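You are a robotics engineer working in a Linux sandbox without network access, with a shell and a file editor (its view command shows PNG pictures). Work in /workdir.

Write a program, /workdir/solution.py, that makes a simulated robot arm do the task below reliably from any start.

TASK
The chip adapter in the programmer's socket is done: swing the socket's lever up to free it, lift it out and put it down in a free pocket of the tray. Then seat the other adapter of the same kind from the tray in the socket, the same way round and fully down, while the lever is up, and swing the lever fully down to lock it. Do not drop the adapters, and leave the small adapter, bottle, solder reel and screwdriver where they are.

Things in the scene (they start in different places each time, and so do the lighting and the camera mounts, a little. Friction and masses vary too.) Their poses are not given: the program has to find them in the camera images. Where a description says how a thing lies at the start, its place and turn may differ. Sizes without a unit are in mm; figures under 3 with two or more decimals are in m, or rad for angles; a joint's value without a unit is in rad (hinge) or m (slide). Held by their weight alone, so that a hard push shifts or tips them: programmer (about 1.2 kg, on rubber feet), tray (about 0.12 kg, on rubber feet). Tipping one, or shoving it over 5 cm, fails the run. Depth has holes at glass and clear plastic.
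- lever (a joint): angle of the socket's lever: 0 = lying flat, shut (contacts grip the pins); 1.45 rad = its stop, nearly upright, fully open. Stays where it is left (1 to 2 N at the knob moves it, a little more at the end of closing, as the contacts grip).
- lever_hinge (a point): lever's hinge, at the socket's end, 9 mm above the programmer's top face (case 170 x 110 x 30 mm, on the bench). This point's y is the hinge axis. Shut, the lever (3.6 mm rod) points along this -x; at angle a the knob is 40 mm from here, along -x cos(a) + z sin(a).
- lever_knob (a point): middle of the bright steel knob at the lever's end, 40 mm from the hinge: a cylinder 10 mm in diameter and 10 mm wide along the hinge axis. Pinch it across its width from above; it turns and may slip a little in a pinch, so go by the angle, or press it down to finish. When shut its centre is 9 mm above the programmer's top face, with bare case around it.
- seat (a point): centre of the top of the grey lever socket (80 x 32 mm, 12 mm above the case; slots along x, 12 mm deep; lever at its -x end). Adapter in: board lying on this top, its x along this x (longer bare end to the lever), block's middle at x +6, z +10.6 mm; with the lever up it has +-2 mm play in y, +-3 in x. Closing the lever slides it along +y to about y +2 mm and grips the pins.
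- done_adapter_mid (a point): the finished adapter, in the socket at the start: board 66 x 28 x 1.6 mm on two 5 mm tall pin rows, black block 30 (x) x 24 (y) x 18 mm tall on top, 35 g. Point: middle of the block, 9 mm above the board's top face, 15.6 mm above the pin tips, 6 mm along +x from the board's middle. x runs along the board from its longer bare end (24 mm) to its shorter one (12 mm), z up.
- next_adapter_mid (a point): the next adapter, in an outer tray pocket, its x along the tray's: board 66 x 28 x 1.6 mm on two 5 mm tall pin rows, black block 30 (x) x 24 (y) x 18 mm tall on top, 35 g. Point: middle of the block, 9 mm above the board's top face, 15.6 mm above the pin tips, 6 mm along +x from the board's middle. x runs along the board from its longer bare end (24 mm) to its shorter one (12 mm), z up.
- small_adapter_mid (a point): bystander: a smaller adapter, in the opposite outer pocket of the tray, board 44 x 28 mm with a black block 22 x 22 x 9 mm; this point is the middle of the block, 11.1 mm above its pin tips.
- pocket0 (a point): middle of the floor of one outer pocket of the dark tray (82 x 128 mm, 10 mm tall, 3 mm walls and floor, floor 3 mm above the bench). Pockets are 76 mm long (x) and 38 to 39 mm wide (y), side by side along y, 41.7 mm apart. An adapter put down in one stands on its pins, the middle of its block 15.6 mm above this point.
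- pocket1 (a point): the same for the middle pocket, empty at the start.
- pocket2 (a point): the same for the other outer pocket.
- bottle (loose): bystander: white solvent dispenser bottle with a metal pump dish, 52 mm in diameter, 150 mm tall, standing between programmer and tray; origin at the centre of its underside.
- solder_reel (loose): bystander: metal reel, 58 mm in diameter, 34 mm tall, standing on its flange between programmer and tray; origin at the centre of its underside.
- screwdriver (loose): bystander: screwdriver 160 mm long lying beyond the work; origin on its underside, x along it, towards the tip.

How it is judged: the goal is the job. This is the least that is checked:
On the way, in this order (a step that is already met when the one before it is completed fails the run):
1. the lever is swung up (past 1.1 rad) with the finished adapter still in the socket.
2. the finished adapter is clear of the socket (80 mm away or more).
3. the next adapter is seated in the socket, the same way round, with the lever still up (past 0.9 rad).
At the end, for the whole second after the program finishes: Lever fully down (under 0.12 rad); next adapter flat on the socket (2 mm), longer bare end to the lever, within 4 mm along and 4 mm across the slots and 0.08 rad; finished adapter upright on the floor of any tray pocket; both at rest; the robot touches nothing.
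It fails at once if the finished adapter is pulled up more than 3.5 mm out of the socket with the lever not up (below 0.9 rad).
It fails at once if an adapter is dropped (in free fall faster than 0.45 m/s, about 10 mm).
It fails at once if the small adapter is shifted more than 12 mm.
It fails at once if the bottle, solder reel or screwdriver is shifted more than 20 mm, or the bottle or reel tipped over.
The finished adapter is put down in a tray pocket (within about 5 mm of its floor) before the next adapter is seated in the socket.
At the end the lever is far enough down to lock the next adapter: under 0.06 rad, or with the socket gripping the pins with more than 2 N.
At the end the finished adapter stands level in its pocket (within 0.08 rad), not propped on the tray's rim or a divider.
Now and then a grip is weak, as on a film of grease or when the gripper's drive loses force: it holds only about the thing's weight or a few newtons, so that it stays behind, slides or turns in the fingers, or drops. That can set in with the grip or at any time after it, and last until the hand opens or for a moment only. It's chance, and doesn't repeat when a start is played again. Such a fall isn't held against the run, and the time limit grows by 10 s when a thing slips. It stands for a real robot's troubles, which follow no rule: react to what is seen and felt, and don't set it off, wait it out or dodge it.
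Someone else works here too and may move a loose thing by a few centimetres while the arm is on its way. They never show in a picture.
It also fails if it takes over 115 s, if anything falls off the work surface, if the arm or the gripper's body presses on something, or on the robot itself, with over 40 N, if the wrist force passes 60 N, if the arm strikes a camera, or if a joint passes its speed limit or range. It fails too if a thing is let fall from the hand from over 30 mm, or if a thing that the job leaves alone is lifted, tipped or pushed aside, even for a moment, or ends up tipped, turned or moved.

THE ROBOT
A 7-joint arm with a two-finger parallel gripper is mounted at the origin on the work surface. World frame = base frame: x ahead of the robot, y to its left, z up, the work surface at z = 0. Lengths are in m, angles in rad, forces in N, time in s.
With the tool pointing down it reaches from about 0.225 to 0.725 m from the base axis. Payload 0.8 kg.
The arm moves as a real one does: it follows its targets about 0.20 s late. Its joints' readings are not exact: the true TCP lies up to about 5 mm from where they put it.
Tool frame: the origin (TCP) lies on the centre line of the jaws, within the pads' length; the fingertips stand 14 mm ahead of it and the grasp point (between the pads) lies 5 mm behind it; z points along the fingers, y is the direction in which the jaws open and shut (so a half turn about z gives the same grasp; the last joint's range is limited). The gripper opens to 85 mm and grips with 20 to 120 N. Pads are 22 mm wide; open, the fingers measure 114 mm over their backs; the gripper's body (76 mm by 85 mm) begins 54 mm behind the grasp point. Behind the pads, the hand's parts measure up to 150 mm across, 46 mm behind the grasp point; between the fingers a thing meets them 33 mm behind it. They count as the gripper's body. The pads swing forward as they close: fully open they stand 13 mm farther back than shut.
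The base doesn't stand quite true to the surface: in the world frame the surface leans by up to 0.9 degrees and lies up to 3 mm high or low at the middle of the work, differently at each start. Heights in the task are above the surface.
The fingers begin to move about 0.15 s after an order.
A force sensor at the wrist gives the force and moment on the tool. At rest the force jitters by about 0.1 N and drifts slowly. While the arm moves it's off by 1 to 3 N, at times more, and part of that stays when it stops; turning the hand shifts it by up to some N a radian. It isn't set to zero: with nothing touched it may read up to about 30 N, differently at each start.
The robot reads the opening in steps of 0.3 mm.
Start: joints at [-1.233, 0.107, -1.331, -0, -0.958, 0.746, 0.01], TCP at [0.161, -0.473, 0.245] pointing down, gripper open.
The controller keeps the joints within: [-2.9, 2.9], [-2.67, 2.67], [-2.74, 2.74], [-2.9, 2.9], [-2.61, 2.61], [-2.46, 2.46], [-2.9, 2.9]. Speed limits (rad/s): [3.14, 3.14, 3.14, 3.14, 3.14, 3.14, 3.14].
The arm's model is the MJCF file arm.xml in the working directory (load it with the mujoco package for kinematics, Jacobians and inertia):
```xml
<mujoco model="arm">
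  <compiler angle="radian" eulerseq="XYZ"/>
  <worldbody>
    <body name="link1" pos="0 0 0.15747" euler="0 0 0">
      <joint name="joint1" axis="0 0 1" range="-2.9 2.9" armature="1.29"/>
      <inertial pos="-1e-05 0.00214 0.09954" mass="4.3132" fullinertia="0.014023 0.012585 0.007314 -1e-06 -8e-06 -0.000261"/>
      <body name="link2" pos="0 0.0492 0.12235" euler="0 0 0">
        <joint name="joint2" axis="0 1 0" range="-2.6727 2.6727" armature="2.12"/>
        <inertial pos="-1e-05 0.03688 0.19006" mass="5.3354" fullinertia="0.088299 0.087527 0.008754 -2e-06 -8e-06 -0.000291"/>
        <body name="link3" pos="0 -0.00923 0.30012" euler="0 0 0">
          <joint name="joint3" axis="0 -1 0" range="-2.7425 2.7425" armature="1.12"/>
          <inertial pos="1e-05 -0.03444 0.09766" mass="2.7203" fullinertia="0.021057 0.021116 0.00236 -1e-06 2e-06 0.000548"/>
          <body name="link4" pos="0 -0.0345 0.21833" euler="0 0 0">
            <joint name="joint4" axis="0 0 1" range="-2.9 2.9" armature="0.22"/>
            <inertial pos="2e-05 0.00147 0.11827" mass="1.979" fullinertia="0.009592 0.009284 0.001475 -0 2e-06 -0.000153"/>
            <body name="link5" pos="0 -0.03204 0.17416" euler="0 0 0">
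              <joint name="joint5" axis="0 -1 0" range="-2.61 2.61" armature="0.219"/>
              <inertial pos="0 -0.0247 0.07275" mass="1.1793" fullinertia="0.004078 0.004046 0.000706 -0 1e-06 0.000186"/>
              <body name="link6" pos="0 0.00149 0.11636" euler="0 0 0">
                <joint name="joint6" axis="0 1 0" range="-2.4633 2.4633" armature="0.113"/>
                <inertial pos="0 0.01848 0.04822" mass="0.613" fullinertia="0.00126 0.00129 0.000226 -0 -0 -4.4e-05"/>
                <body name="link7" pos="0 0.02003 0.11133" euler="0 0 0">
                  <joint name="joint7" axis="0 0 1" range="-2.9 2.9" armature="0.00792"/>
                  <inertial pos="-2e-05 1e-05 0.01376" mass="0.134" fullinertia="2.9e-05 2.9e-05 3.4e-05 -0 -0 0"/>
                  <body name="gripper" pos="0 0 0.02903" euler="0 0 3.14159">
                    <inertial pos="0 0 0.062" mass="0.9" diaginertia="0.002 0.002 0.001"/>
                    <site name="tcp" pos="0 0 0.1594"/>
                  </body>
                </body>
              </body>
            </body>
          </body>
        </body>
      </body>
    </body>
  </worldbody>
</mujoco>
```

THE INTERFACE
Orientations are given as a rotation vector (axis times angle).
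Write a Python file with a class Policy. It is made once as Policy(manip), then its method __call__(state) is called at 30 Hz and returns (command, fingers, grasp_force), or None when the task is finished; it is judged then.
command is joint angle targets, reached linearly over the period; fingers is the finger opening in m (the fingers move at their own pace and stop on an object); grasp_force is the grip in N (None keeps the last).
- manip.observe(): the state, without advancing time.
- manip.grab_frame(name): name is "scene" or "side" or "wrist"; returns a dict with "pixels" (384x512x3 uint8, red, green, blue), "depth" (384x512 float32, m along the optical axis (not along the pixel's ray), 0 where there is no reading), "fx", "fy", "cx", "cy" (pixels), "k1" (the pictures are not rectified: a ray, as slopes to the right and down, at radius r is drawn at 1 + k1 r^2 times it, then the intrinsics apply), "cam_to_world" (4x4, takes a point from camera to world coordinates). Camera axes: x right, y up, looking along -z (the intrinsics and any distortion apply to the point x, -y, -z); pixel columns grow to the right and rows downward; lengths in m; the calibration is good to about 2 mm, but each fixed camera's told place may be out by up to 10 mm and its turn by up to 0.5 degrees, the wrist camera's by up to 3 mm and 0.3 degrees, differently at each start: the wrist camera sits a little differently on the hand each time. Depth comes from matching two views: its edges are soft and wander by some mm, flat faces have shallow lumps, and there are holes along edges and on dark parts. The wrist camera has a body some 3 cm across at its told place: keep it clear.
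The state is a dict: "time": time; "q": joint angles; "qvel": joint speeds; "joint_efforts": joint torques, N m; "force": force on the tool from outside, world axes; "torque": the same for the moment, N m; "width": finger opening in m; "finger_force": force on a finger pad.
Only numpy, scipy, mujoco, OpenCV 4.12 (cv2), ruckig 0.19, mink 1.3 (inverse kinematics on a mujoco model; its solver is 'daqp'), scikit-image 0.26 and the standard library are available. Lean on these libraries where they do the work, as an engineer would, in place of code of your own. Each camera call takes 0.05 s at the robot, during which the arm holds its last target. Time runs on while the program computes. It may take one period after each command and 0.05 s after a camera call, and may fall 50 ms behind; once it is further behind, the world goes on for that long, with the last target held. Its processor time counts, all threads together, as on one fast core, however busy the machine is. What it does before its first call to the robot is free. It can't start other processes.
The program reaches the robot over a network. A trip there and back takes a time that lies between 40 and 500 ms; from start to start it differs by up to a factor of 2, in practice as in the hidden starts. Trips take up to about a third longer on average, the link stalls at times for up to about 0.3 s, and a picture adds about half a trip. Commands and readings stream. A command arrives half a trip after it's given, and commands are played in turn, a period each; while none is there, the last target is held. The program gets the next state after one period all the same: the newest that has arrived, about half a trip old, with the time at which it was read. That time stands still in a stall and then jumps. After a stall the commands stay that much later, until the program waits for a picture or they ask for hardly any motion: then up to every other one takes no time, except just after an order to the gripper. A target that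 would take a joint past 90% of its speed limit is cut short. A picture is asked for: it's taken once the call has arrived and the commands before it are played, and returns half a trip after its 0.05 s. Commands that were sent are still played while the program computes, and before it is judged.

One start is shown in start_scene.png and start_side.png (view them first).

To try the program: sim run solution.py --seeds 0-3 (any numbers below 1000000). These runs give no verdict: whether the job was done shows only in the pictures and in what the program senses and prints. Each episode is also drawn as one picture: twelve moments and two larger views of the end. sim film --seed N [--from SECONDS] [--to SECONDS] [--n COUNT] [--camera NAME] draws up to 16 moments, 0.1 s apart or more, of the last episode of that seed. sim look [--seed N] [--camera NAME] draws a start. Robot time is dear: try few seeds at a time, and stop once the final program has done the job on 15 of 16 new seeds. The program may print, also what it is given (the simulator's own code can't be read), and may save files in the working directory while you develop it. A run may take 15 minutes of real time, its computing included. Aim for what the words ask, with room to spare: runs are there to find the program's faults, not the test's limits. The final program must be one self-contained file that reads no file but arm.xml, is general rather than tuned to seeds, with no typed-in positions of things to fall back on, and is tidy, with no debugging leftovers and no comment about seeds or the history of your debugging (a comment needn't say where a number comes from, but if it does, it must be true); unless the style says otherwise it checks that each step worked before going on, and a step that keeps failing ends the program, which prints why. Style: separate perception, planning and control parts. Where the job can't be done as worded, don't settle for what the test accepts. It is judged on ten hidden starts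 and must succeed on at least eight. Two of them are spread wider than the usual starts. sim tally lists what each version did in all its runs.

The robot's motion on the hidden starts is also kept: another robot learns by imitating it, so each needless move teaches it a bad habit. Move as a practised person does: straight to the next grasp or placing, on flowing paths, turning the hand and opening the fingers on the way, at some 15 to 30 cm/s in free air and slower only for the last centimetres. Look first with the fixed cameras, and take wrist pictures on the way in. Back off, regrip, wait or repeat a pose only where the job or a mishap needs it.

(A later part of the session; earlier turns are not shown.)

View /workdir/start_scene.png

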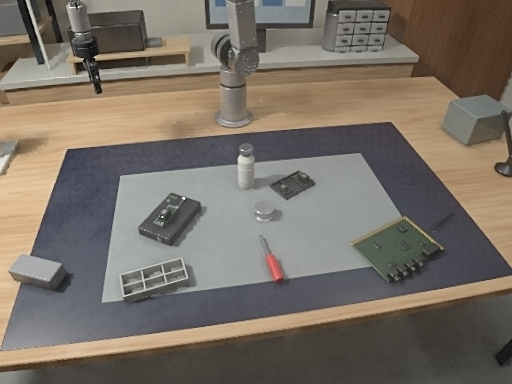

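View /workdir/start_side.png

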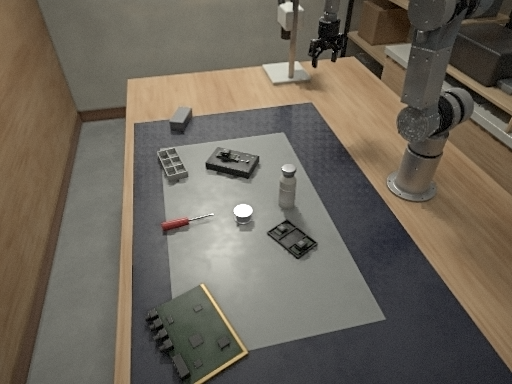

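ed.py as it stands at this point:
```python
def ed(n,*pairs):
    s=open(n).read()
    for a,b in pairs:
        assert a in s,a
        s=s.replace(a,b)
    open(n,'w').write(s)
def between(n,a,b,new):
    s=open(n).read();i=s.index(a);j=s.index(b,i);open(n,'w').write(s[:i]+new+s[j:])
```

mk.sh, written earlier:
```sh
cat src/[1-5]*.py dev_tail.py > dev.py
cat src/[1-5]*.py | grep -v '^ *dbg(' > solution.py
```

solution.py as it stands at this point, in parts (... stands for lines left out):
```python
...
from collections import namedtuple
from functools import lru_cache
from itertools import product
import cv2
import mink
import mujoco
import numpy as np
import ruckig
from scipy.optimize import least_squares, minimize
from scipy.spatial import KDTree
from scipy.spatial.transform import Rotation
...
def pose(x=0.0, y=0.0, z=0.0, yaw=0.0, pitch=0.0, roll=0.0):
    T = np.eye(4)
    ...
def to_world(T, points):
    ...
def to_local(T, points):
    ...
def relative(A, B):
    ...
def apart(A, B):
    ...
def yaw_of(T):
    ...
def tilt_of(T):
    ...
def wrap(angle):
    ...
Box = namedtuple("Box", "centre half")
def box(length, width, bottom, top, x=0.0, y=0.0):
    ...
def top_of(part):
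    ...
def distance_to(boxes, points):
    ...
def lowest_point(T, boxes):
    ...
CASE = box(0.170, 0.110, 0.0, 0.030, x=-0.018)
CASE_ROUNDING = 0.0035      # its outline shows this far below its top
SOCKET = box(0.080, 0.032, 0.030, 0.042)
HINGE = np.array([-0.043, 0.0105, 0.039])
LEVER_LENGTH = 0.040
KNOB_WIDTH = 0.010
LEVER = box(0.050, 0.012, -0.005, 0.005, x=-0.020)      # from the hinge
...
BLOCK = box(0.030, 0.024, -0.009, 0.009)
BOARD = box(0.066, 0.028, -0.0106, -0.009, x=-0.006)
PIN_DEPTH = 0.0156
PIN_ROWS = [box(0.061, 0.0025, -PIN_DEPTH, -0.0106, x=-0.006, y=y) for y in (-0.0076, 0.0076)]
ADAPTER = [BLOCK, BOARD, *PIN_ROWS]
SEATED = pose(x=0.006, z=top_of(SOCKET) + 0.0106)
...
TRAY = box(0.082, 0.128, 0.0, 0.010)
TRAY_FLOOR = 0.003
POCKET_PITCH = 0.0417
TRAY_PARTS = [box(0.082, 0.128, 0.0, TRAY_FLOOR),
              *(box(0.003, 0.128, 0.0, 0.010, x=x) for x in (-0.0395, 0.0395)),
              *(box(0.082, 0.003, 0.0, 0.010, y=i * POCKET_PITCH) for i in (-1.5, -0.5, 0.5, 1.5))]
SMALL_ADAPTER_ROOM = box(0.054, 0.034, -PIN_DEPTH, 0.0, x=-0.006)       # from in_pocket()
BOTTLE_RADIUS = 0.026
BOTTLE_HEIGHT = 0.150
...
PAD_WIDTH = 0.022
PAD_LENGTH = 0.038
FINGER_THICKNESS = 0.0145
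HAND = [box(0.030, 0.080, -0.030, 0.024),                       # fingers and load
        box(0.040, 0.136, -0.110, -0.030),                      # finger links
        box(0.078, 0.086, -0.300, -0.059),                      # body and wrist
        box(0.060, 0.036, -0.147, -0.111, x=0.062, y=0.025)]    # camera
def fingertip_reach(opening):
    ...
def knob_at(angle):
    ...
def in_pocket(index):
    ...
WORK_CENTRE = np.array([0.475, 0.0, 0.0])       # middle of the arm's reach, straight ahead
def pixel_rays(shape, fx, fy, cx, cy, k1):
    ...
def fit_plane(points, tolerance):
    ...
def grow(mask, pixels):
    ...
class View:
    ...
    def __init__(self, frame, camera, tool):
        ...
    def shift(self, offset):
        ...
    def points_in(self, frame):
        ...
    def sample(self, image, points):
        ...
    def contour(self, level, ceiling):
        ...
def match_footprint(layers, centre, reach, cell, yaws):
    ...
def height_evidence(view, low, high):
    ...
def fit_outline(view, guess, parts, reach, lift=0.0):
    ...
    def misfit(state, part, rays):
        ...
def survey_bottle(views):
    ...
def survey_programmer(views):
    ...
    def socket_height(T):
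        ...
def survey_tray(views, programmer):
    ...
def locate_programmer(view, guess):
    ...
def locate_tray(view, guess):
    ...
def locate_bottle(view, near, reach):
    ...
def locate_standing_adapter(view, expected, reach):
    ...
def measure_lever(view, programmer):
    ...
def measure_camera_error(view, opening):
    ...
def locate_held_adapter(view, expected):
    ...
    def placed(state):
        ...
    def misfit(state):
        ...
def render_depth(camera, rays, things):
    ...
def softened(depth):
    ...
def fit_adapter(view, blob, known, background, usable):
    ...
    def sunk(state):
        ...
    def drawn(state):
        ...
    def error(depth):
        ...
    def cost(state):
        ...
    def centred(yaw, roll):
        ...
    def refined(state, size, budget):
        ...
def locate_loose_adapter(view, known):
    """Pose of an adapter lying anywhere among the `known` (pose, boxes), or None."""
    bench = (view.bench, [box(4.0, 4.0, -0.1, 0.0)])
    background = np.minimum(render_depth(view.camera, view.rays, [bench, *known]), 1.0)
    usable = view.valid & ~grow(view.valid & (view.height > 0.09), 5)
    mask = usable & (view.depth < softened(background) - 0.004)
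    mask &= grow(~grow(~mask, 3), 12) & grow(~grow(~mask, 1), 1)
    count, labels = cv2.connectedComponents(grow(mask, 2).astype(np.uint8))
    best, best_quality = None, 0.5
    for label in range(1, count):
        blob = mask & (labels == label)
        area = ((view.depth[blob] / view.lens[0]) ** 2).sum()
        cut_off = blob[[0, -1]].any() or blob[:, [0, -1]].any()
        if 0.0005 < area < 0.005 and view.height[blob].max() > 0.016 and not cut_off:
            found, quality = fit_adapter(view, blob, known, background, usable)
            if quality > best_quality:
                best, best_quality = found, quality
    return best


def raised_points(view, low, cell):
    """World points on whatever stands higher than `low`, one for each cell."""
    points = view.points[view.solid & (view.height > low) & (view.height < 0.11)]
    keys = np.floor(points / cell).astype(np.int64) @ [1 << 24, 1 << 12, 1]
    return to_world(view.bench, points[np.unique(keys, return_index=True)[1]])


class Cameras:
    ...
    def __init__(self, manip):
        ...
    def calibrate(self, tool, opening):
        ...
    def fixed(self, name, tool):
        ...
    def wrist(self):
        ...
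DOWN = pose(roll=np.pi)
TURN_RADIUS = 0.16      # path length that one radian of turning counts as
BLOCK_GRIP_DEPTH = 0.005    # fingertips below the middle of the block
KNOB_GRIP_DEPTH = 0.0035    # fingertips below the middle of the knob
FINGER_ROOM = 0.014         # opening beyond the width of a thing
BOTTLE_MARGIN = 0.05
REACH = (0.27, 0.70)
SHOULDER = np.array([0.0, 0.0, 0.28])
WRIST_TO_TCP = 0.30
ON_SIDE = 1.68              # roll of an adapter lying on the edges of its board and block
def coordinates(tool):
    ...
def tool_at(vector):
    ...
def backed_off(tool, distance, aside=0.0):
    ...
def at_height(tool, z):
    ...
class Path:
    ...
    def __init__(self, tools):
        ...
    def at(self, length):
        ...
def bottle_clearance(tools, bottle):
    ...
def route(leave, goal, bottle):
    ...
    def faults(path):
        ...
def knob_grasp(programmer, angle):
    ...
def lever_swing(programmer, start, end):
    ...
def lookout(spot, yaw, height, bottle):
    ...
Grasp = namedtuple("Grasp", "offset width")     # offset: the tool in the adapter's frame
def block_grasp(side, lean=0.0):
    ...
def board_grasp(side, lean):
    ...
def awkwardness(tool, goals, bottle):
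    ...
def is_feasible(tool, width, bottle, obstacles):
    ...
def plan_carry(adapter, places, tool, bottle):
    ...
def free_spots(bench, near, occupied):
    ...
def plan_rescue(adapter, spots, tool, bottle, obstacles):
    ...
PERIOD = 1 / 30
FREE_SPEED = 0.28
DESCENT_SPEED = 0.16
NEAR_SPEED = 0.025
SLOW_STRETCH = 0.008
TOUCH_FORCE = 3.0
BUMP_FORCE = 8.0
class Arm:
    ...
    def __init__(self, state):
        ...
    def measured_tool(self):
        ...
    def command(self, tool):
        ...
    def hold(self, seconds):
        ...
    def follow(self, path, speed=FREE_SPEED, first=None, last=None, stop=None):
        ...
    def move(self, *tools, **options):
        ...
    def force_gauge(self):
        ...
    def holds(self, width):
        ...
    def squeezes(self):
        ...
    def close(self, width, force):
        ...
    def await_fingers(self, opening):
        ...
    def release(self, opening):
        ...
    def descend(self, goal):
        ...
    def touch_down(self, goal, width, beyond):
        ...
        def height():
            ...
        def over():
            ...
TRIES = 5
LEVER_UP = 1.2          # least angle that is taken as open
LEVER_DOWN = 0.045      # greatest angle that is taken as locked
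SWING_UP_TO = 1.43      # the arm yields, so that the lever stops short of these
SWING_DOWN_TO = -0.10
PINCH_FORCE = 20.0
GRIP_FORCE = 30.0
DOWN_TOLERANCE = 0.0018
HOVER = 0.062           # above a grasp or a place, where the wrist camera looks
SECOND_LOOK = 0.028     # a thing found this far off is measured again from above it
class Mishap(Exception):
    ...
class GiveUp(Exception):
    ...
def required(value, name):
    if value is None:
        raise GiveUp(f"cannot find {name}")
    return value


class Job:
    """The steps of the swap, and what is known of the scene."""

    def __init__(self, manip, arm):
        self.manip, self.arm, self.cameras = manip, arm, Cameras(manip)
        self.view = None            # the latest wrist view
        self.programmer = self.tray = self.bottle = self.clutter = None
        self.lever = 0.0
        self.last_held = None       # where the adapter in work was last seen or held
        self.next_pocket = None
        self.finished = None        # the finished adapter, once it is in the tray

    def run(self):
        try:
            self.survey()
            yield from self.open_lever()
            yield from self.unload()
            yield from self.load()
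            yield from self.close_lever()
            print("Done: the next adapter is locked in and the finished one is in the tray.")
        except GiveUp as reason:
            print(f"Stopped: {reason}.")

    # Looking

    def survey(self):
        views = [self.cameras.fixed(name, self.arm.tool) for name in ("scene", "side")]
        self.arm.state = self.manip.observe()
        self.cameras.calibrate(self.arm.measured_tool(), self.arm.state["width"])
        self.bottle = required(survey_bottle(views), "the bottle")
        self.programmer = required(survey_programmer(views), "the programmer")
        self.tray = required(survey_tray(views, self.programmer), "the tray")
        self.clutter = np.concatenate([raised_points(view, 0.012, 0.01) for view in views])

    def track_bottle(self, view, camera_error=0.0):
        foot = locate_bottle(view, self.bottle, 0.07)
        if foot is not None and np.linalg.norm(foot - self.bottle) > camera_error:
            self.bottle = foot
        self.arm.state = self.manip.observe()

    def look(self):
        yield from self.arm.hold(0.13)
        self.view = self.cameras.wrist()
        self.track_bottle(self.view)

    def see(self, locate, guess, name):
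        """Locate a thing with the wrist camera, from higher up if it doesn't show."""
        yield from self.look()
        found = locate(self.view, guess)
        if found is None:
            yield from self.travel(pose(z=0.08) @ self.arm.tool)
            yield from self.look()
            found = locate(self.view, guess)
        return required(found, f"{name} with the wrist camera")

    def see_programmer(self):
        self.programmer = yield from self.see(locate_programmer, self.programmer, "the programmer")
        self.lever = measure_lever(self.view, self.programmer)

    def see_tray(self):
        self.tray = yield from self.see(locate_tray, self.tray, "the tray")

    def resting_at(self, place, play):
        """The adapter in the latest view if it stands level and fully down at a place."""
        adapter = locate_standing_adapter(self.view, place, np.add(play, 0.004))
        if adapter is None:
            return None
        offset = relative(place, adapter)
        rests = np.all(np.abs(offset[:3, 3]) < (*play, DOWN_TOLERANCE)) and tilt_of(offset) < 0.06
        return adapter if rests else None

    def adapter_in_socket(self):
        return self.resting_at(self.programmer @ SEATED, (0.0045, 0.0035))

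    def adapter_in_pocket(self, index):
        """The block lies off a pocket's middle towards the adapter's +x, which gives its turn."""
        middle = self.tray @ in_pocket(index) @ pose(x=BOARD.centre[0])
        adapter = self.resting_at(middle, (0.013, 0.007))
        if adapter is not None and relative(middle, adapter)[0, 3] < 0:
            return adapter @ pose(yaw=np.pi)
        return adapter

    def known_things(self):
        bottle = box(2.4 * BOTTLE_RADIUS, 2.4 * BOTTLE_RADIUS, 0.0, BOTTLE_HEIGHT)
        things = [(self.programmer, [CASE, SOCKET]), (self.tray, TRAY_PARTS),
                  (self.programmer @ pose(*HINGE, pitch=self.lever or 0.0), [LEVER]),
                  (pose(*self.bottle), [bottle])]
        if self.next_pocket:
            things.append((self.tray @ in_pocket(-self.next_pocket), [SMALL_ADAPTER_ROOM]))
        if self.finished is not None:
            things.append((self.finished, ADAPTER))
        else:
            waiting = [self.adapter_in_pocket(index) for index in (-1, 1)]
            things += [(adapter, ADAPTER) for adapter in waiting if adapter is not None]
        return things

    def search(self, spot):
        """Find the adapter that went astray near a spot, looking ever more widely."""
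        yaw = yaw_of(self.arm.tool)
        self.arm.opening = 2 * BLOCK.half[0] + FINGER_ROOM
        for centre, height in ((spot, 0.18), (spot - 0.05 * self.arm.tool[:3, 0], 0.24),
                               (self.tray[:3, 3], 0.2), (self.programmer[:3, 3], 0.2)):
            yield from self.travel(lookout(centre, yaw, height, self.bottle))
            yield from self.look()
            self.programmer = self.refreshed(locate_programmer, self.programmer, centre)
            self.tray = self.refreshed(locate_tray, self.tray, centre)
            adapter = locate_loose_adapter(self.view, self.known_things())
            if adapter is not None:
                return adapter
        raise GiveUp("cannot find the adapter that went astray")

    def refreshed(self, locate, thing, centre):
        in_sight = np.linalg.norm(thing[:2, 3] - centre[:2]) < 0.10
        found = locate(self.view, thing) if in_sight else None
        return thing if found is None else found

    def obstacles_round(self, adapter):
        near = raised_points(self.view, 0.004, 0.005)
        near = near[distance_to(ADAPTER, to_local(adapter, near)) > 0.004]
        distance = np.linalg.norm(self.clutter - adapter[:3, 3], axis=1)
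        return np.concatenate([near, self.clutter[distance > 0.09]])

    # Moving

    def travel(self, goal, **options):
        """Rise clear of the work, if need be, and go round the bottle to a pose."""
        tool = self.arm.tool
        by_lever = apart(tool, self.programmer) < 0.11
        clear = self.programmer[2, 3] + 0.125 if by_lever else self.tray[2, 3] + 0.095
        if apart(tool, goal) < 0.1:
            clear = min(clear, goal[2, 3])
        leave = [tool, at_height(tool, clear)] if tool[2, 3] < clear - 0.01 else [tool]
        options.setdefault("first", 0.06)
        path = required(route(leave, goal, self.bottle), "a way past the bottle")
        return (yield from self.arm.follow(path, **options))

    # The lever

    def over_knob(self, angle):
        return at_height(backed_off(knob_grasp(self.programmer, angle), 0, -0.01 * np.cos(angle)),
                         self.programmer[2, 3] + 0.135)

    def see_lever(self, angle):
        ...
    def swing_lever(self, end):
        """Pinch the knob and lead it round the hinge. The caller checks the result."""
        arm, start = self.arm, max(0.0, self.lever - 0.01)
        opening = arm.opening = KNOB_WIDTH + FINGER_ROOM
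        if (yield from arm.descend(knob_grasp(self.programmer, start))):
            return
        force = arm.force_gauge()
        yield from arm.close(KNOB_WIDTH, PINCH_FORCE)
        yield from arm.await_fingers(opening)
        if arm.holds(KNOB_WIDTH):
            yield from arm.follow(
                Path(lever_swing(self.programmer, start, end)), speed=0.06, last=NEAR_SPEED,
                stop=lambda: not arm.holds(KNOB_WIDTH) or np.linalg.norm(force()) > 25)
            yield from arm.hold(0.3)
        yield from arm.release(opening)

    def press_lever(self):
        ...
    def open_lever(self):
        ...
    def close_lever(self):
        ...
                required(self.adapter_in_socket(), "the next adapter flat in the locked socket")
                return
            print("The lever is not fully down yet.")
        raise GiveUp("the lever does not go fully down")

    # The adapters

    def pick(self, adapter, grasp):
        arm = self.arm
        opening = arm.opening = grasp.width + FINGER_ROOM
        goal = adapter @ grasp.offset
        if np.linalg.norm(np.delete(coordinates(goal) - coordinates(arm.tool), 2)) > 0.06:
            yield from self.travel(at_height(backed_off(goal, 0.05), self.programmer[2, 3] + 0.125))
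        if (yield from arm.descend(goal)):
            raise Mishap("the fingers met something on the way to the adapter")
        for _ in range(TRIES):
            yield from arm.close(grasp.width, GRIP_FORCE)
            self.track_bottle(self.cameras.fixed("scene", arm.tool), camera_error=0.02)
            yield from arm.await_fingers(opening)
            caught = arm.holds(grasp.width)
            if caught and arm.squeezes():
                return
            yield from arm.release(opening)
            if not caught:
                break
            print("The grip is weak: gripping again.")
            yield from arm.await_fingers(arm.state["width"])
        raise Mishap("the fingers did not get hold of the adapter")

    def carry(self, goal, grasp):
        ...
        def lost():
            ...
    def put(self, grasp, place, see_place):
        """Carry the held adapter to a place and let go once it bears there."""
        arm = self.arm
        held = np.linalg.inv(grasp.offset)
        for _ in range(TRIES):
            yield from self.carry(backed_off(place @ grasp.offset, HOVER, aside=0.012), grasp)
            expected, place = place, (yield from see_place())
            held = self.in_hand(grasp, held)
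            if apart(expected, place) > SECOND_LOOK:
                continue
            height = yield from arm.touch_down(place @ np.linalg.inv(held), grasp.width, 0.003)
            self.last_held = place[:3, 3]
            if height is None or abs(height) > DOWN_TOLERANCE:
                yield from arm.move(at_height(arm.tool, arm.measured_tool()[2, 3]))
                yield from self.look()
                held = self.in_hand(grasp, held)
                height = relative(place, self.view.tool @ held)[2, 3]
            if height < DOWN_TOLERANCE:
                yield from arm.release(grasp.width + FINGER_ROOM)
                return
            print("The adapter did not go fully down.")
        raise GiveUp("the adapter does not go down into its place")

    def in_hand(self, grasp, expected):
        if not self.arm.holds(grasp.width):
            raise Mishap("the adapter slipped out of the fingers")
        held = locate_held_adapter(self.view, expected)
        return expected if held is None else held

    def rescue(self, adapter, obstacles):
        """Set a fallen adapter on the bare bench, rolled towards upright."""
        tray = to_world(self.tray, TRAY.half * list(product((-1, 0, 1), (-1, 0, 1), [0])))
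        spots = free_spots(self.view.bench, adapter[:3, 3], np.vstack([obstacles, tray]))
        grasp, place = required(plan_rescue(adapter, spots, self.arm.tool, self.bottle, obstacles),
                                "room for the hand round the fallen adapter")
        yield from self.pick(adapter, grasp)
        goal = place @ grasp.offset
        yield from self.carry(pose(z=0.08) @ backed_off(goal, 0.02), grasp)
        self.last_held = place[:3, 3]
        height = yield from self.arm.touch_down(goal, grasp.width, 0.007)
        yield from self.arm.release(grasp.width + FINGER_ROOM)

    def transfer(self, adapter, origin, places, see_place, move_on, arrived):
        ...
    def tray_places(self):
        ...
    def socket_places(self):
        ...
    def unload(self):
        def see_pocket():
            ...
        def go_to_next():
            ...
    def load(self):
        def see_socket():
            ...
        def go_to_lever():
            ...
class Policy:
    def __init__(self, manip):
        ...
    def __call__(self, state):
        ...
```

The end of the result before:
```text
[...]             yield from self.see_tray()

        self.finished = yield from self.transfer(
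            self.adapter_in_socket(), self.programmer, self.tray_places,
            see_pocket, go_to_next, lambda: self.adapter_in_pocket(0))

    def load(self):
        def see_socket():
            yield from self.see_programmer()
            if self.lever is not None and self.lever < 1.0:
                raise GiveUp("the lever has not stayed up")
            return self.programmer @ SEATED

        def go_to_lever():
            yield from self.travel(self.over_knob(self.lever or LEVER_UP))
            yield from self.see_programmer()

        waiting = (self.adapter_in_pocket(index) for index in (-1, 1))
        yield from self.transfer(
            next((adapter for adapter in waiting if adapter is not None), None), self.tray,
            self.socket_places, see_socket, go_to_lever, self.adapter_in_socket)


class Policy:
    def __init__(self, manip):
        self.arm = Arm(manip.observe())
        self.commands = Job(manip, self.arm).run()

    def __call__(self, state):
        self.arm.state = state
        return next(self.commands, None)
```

```bash
cd /workdir; python - <<'E'
from ed import *
J='src/5_job.py'
between(J,'        rests = np.all','    def adapter_in_socket','''        if np.any(np.abs(offset[:3, 3]) > (*play, DOWN_TOLERANCE)) or tilt_of(offset) > 0.06:
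            return None
        # The small block shows its turn only roughly; its holder tells a slight turn better.
        turn = yaw_of(offset) if abs(yaw_of(offset)) > 0.09 else 0.0
        return place @ pose(*offset[:2, 3], yaw=turn)

''')
ed(J,('await_fingers(arm.state["width"])','await_fingers(grasp.width)'),
("        height = yield from self.arm.touch_down(goal, grasp.width, 0.007)\n        dbg(self, 'set', height)\n","        yield from self.arm.touch_down(goal, grasp.width, 0.007)\n"),
('''    # The lever
''','''    def clear_of_bottle(self, goal):
        if bottle_clearance([goal], self.bottle)[0] < -0.01:
            raise GiveUp("the bottle stands in the hand's way")
        return goal

    # The lever
'''),
("arm.descend(knob_grasp(self.programmer, start))","arm.descend(self.clear_of_bottle(knob_grasp(self.programmer, start)))"),
("        goal = adapter @ grasp.offset\n","        goal = self.clear_of_bottle(adapter @ grasp.offset)\n"),
("            height = yield from arm.touch_down(place @ np.linalg.inv(held), ","            goal = self.clear_of_bottle(place @ np.linalg.inv(held))\n            height = yield from arm.touch_down(goal, "),
('''            print("Done: the next adapter is locked in and the finished one is in the tray.")
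''','''            print("Done: the finished adapter stands in the tray, the next one lies flat in the "
                  f"socket and the lever is at {self.lever:.2f} rad.")
'''),
("    def refreshed(self, locate, thing, centre):\n",'    def refreshed(self, locate, thing, centre):\n        """A thing\'s pose, measured anew if it is near the centre of the latest view."""\n'),
("    def known_things(self):\n",'    def known_things(self):\n        """What a stray adapter must be told from, each thing as (pose, boxes)."""\n'),
("    def pick(self, adapter, grasp):\n",'    def pick(self, adapter, grasp):\n        """Go down to an adapter and get a firm hold of it."""\n'),
("    def in_hand(self, grasp, expected):\n",'    def in_hand(self, grasp, expected):\n        """The held adapter\'s pose in the tool frame, after any sliding."""\n'),
("        self.next_pocket = None\n","        self.next_pocket = None     # the outer pocket, -1 or 1, with the next adapter\n"))
between('src/2_perc.py','    best, best_quality = None','def raised_points','''    blobs = []
    for label in range(1, count):
        blob = mask & (labels == label)
        area = ((view.depth[blob] / view.lens[0]) ** 2).sum()
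        cut_off = blob[[0, -1]].any() or blob[:, [0, -1]].any()
        if 0.0005 < area < 0.005 and view.height[blob].max() > 0.016 and not cut_off:
            blobs.append((area, blob))
    for _, blob in sorted(blobs, key=lambda entry: entry[0]):
        found, quality = fit_adapter(view, blob, known, background, usable)
        dbg(None, 'blob', found, float(quality))
        if quality > 0.52:
            return found
    return None


''')
E
sh mk.sh; awk 'length>100{print FILENAME":"FNR}' solution.py; grep -n -i -E "dbg|seed" solution.py; python - <<'E'
import ast,re
s=open('/workdir/solution.py').read()
names={n.name for n in ast.walk(ast.parse(s)) if isinstance(n,(ast.FunctionDef,ast.ClassDef,ast.alias))}|set(re.findall(r'^([A-Z_]+) =',s,re.M))
print('unused',[n for n in names if len(re.findall(r'\b'+n+r'\b',s))<2],len(s.splitlines()))
E
sim run solution.py --seeds 2000-2007
```

```text
solution.py:351
unused ['numpy', '__call__', 'Policy'] 1354
seed 2000: ran (35.5 s, 0.42 s of it while the program computed)
  peaks (forces smoothed over 0.04 s; joint_speed as a share of its limit): {'wrist_N': 10.93, 'joint_speed': 0.56}
  printed:
    Done: the finished adapter stands in the tray, the next one lies flat in the socket and the lever is at 0.02 rad.
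seed 2001: ran (36.73 s, 0.43 s of it while the program computed)
  peaks (forces smoothed over 0.04 s; joint_speed as a share of its limit): {'wrist_N': 10.33, 'joint_speed': 0.55}
  printed:
    Done: the finished adapter stands in the tray, the next one lies flat in the socket and the lever is at 0.03 rad.
seed 2002: ran (36.02 s, 0.42 s of it while the program computed)
  peaks (forces smoothed over 0.04 s; joint_speed as a share of its limit): {'wrist_N': 11.07, 'joint_speed': 0.52}
  printed:
    Done: the finished adapter stands in the tray, the next one lies flat in the socket and the lever is at 0.01 rad.
seed 2003: ran (37.28 s, 0.36 s of it while the program computed)
  peaks (forces smoothed over 0.04 s; joint_speed as a share of its limit): {'wrist_N': 10.8, 'joint_speed': 0.55}
  printed:
    Done: the finished adapter stands in the tray, the next one lies flat in the socket and the lever is at 0.02 rad.
seed 2004: ran (34.65 s, 0.43 s of it while the program computed)
  peaks (forces smoothed over 0.04 s; joint_speed as a share of its limit): {'wrist_N': 10.56, 'joint_speed': 0.55}
  printed:
    Done: the finished adapter stands in the tray, the next one lies flat in the socket and the lever is at 0.02 rad.
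seed 2005: ran (38.0 s, 0.35 s of it while the program computed)
  peaks (forces smoothed over 0.04 s; joint_speed as a share of its limit): {'wrist_N': 10.8, 'joint_speed': 0.57}
  printed:
    Done: the finished adapter stands in the tray, the next one lies flat in the socket and the lever is at 0.03 rad.
seed 2006: ran (35.41 s, 0.46 s of it while the program computed)
  peaks (forces smoothed over 0.04 s; joint_speed as a share of its limit): {'wrist_N': 10.43, 'joint_speed': 0.53}
  printed:
    Done: the finished adapter stands in the tray, the next one lies flat in the socket and the lever is at 0.04 rad.
seed 2007: ran (37.88 s, 0.42 s of it while the program computed)
  peaks (forces smoothed over 0.04 s; joint_speed as a share of its limit): {'wrist_N': 11.15, 'joint_speed': 0.54}
  printed:
    Done: the finished adapter stands in the tray, the next one lies flat in the socket and the lever is at 0.03 rad.
seed 2000 drawn, picture: /workdir/pics/film_69_2000.png
seed 2001 drawn, picture: /workdir/pics/film_69_2001.png
seed 2002 drawn, picture: /workdir/pics/film_69_2002.png
seed 2003 drawn, picture: /workdir/pics/film_69_2003.png
seed 2004 drawn, picture: /workdir/pics/film_69_2004.png
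seed 2005 drawn, picture: /workdir/pics/film_69_2005.png
seed 2006 drawn, picture: /workdir/pics/film_69_2006.png
seed 2007 drawn, picture: /workdir/pics/film_69_2007.png
8 run
```

```bash
cd /workdir; sim run solution.py --seeds 2008-2015 | grep -v drawn; python - <<'E'
import cv2,glob,numpy as np
for name,r in(('m.png',range(2000,2008)),('m2.png',range(2008,2016))):
    I=[]
    for s in r:
        im=cv2.imread(sorted(glob.glob(f'pics/film_*_{s}.png'))[-1])[675:];I.append(cv2.putText(np.hstack([im[:340,120:420],im[:340,650:1150]]),str(s),(310,25),0,.8,(0,0,255),2))
    cv2.imwrite(name,np.vstack([np.hstack(I[i:i+2]) for i in range(0,8,2)]))
E
sed -n 351p solution.py; wc -l src/*.py
```

View /workdir/m.png

View /workdir/m2.png

```text
seed 2008: ran (37.06 s, 0.31 s of it while the program computed)
  peaks (forces smoothed over 0.04 s; joint_speed as a share of its limit): {'wrist_N': 10.25, 'joint_speed': 0.52}
  printed:
    Done: the finished adapter stands in the tray, the next one lies flat in the socket and the lever is at 0.03 rad.
seed 2009: ran (33.98 s, 0.31 s of it while the program computed)
  peaks (forces smoothed over 0.04 s; joint_speed as a share of its limit): {'wrist_N': 11.25, 'joint_speed': 0.55}
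  printed:
    Done: the finished adapter stands in the tray, the next one lies flat in the socket and the lever is at 0.03 rad.
seed 2010: ran (36.38 s, 0.29 s of it while the program computed)
  peaks (forces smoothed over 0.04 s; joint_speed as a share of its limit): {'wrist_N': 10.97, 'joint_speed': 0.55}
  printed:
    Done: the finished adapter stands in the tray, the next one lies flat in the socket and the lever is at 0.03 rad.
seed 2011: ran (42.33 s, 1.38 s of it while the program computed)
  peaks (forces smoothed over 0.04 s; joint_speed as a share of its limit): {'wrist_N': 10.19, 'joint_speed': 0.52}
  printed:
    Mishap: the adapter slipped out of the fingers.
    Done: the finished adapter stands in the tray, the next one lies flat in the socket and the lever is at 0.01 rad.
seed 2012: ran (34.05 s, 0.37 s of it while the program computed)
  peaks (forces smoothed over 0.04 s; joint_speed as a share of its limit): {'wrist_N': 10.92, 'joint_speed': 0.54}
  printed:
    Done: the finished adapter stands in the tray, the next one lies flat in the socket and the lever is at 0.02 rad.
seed 2013: ran (36.86 s, 0.43 s of it while the program computed)
  peaks (forces smoothed over 0.04 s; joint_speed as a share of its limit): {'wrist_N': 10.96, 'joint_speed': 0.55}
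  printed:
    Done: the finished adapter stands in the tray, the next one lies flat in the socket and the lever is at 0.02 rad.
seed 2014: ran (37.78 s, 0.43 s of it while the program computed)
  peaks (forces smoothed over 0.04 s; joint_speed as a share of its limit): {'wrist_N': 11.64, 'joint_speed': 0.54}
  printed:
    Done: the finished adapter stands in the tray, the next one lies flat in the socket and the lever is at 0.02 rad.
seed 2015: ran (35.22 s, 0.46 s of it while the program computed)
  peaks (forces smoothed over 0.04 s; joint_speed as a share of its limit): {'wrist_N': 11.57, 'joint_speed': 0.55}
  printed:
    Done: the finished adapter stands in the tray, the next one lies flat in the socket and the lever is at 0.03 rad.
8 run
        dark = np.clip((0.74 - value / (surround + 1.0)) / 0.15, -1, np.where(saturation < 60, 1, 0))
  147 src/1_model.py
  461 src/2_perc.py
  199 src/3_plan.py
  140 src/4_ctrl.py
  422 src/5_job.py
 1369 total
```

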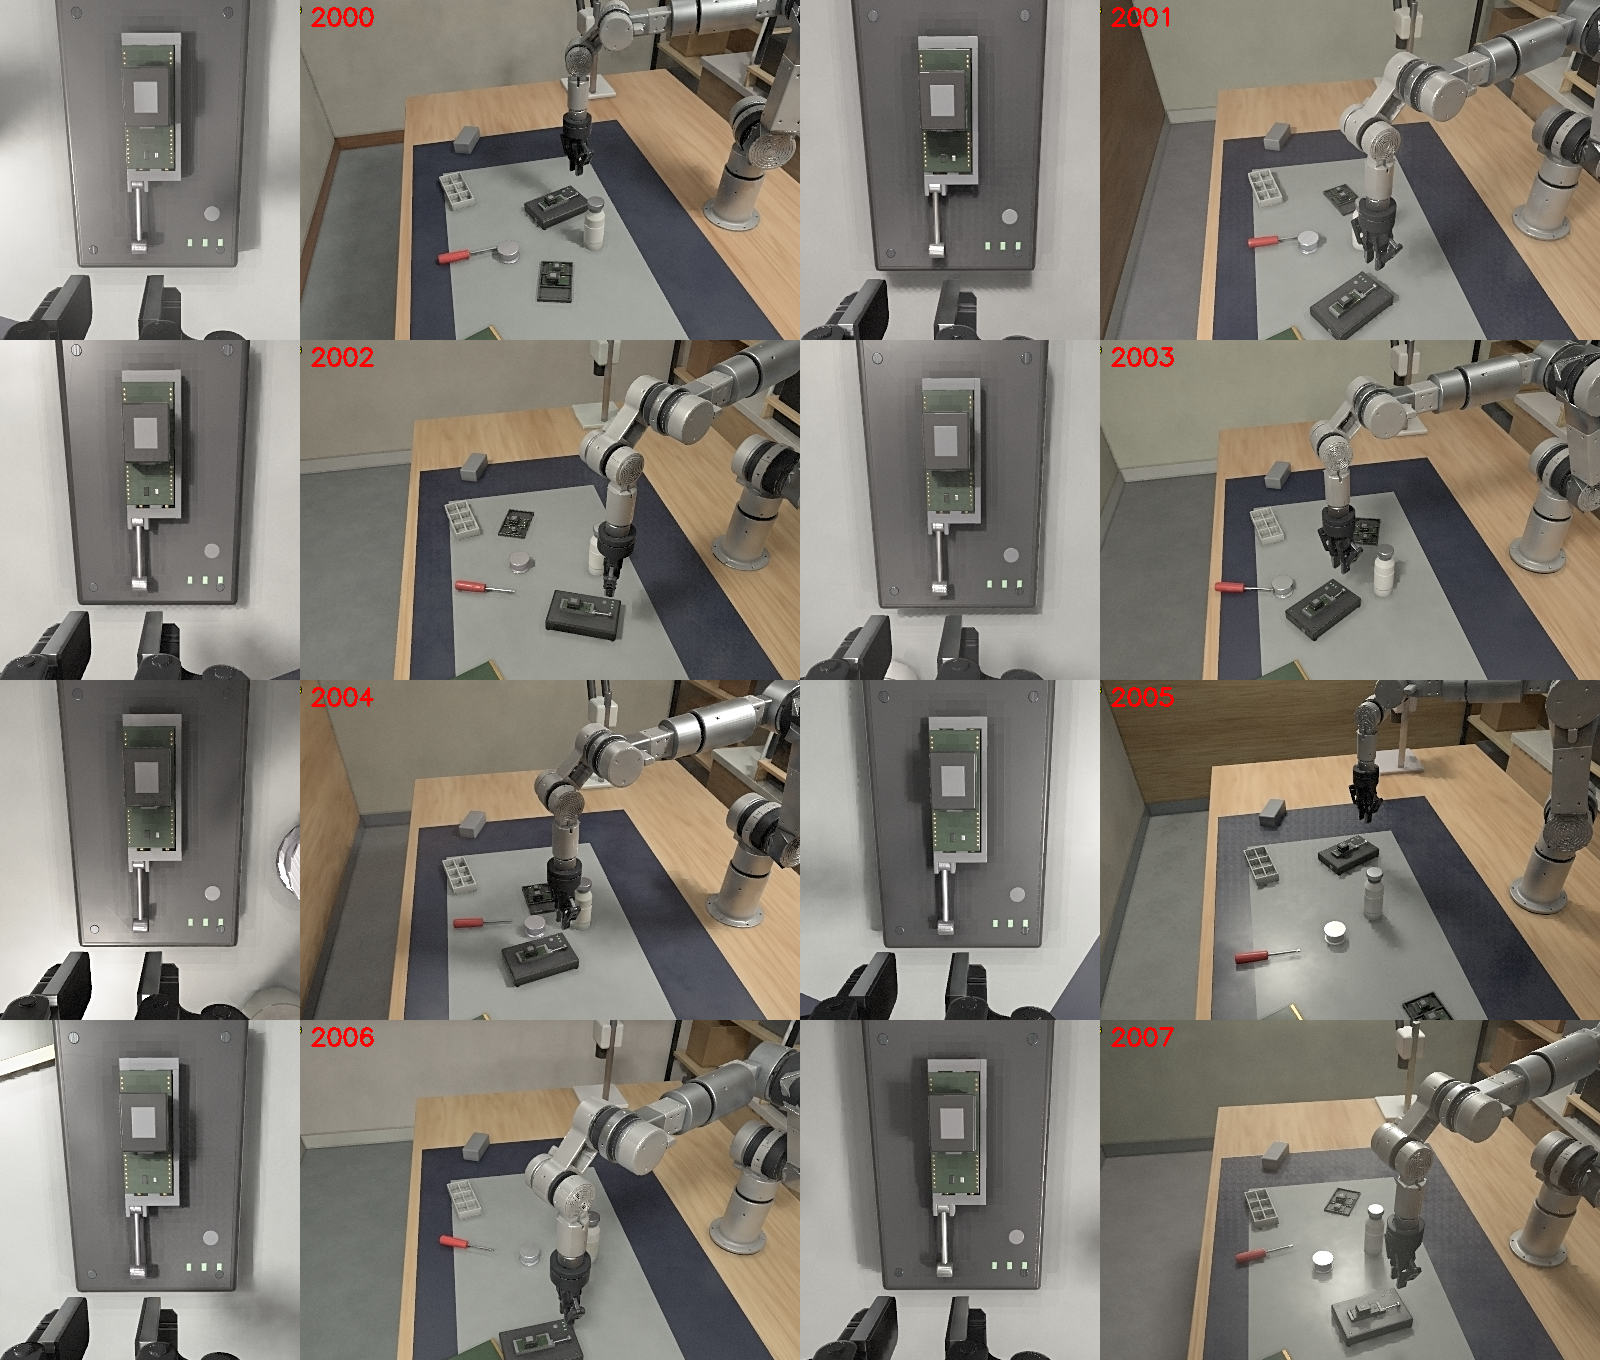

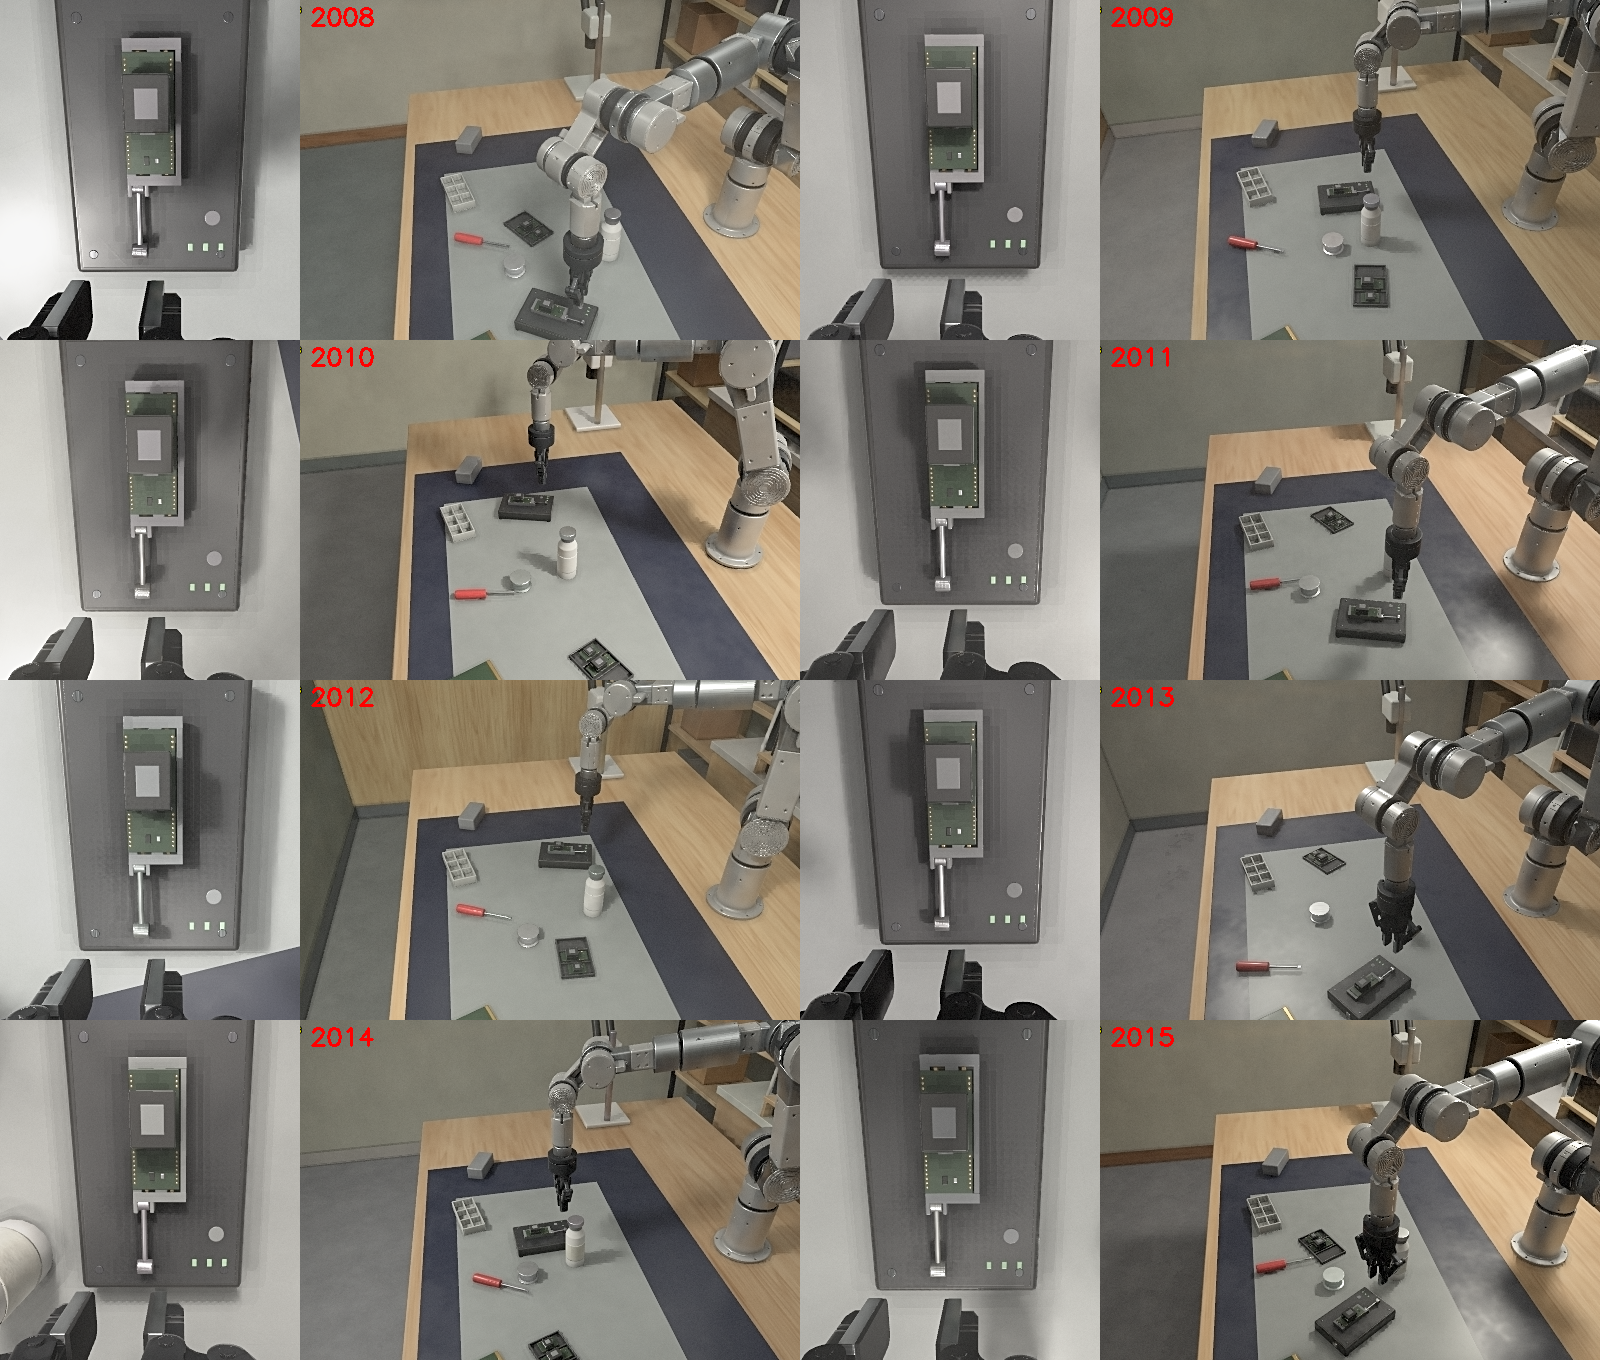

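```bash
cd /workdir; sim tally; cp pics/film_*_2011.png m.png; python -c "import ast;ast.parse(open('solution.py').read())"; grep -n -E "open\(|pickle|dbg" solution.py
```

View /workdir/m.png

```text
version 1, snap.py: 8 runs, on seeds 0-7; peak wrist force 1 N, highest fall 0 mm, largest shift of a thing to be left alone 0 mm
version 2, ex1.py: 1 runs, on seeds 0; peak wrist force 1 N, highest fall 0 mm, largest shift of a thing to be left alone 0 mm
version 3, ex2.py: 2 runs, on seeds 4-5; peak wrist force 16 N, highest fall 0 mm, largest shift of a thing to be left alone 0 mm
version 4, dev.py: 2 runs, on seeds 0-1; peak wrist force 11 N, highest fall 0 mm, largest shift of a thing to be left alone 0 mm
version 5, dev.py: 4 runs, on seeds 2-5; peak wrist force 12 N, highest fall 0 mm, largest shift of a thing to be left alone 0 mm
version 6, devi.py: 2 runs, on seeds 8-9; peak wrist force 40 N, highest fall 43 mm, largest shift of a thing to be left alone 22 mm
version 7, devi.py: 4 runs, on seeds 8-11; peak wrist force 16 N, highest fall 53 mm, largest shift of a thing to be left alone 1 mm
version 8, devi.py: 3 runs, on seeds 12-14; peak wrist force 39 N, highest fall 0 mm, largest shift of a thing to be left alone 0 mm
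version 9, snap.py: 30 runs, on seeds 100-129; peak wrist force 1 N, highest fall 0 mm, largest shift of a thing to be left alone 0 mm
version 10, devi.py: 2 runs, on seeds 12-13; peak wrist force 12 N, highest fall 0 mm, largest shift of a thing to be left alone 0 mm
version 11, dev.py: 3 runs, on seeds 110,117,126; peak wrist force 11 N, highest fall 0 mm, largest shift of a thing to be left alone 1 mm
version 12, solution.py as it stands: 16 runs, on seeds 2000-2015; peak wrist force 12 N, highest fall 0 mm, largest shift of a thing to be left alone 1 mm
```

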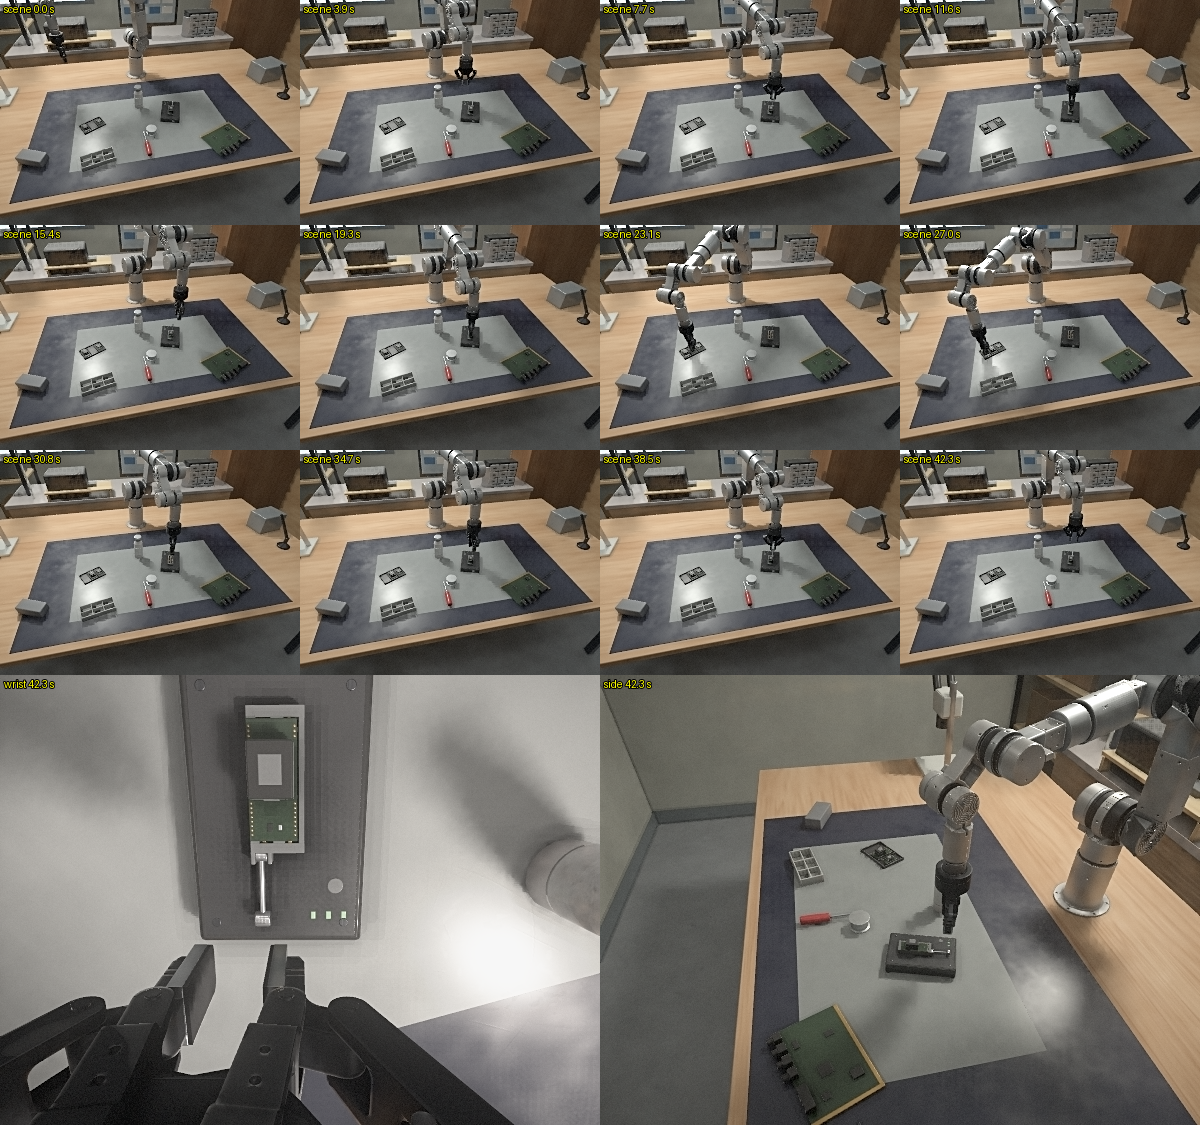

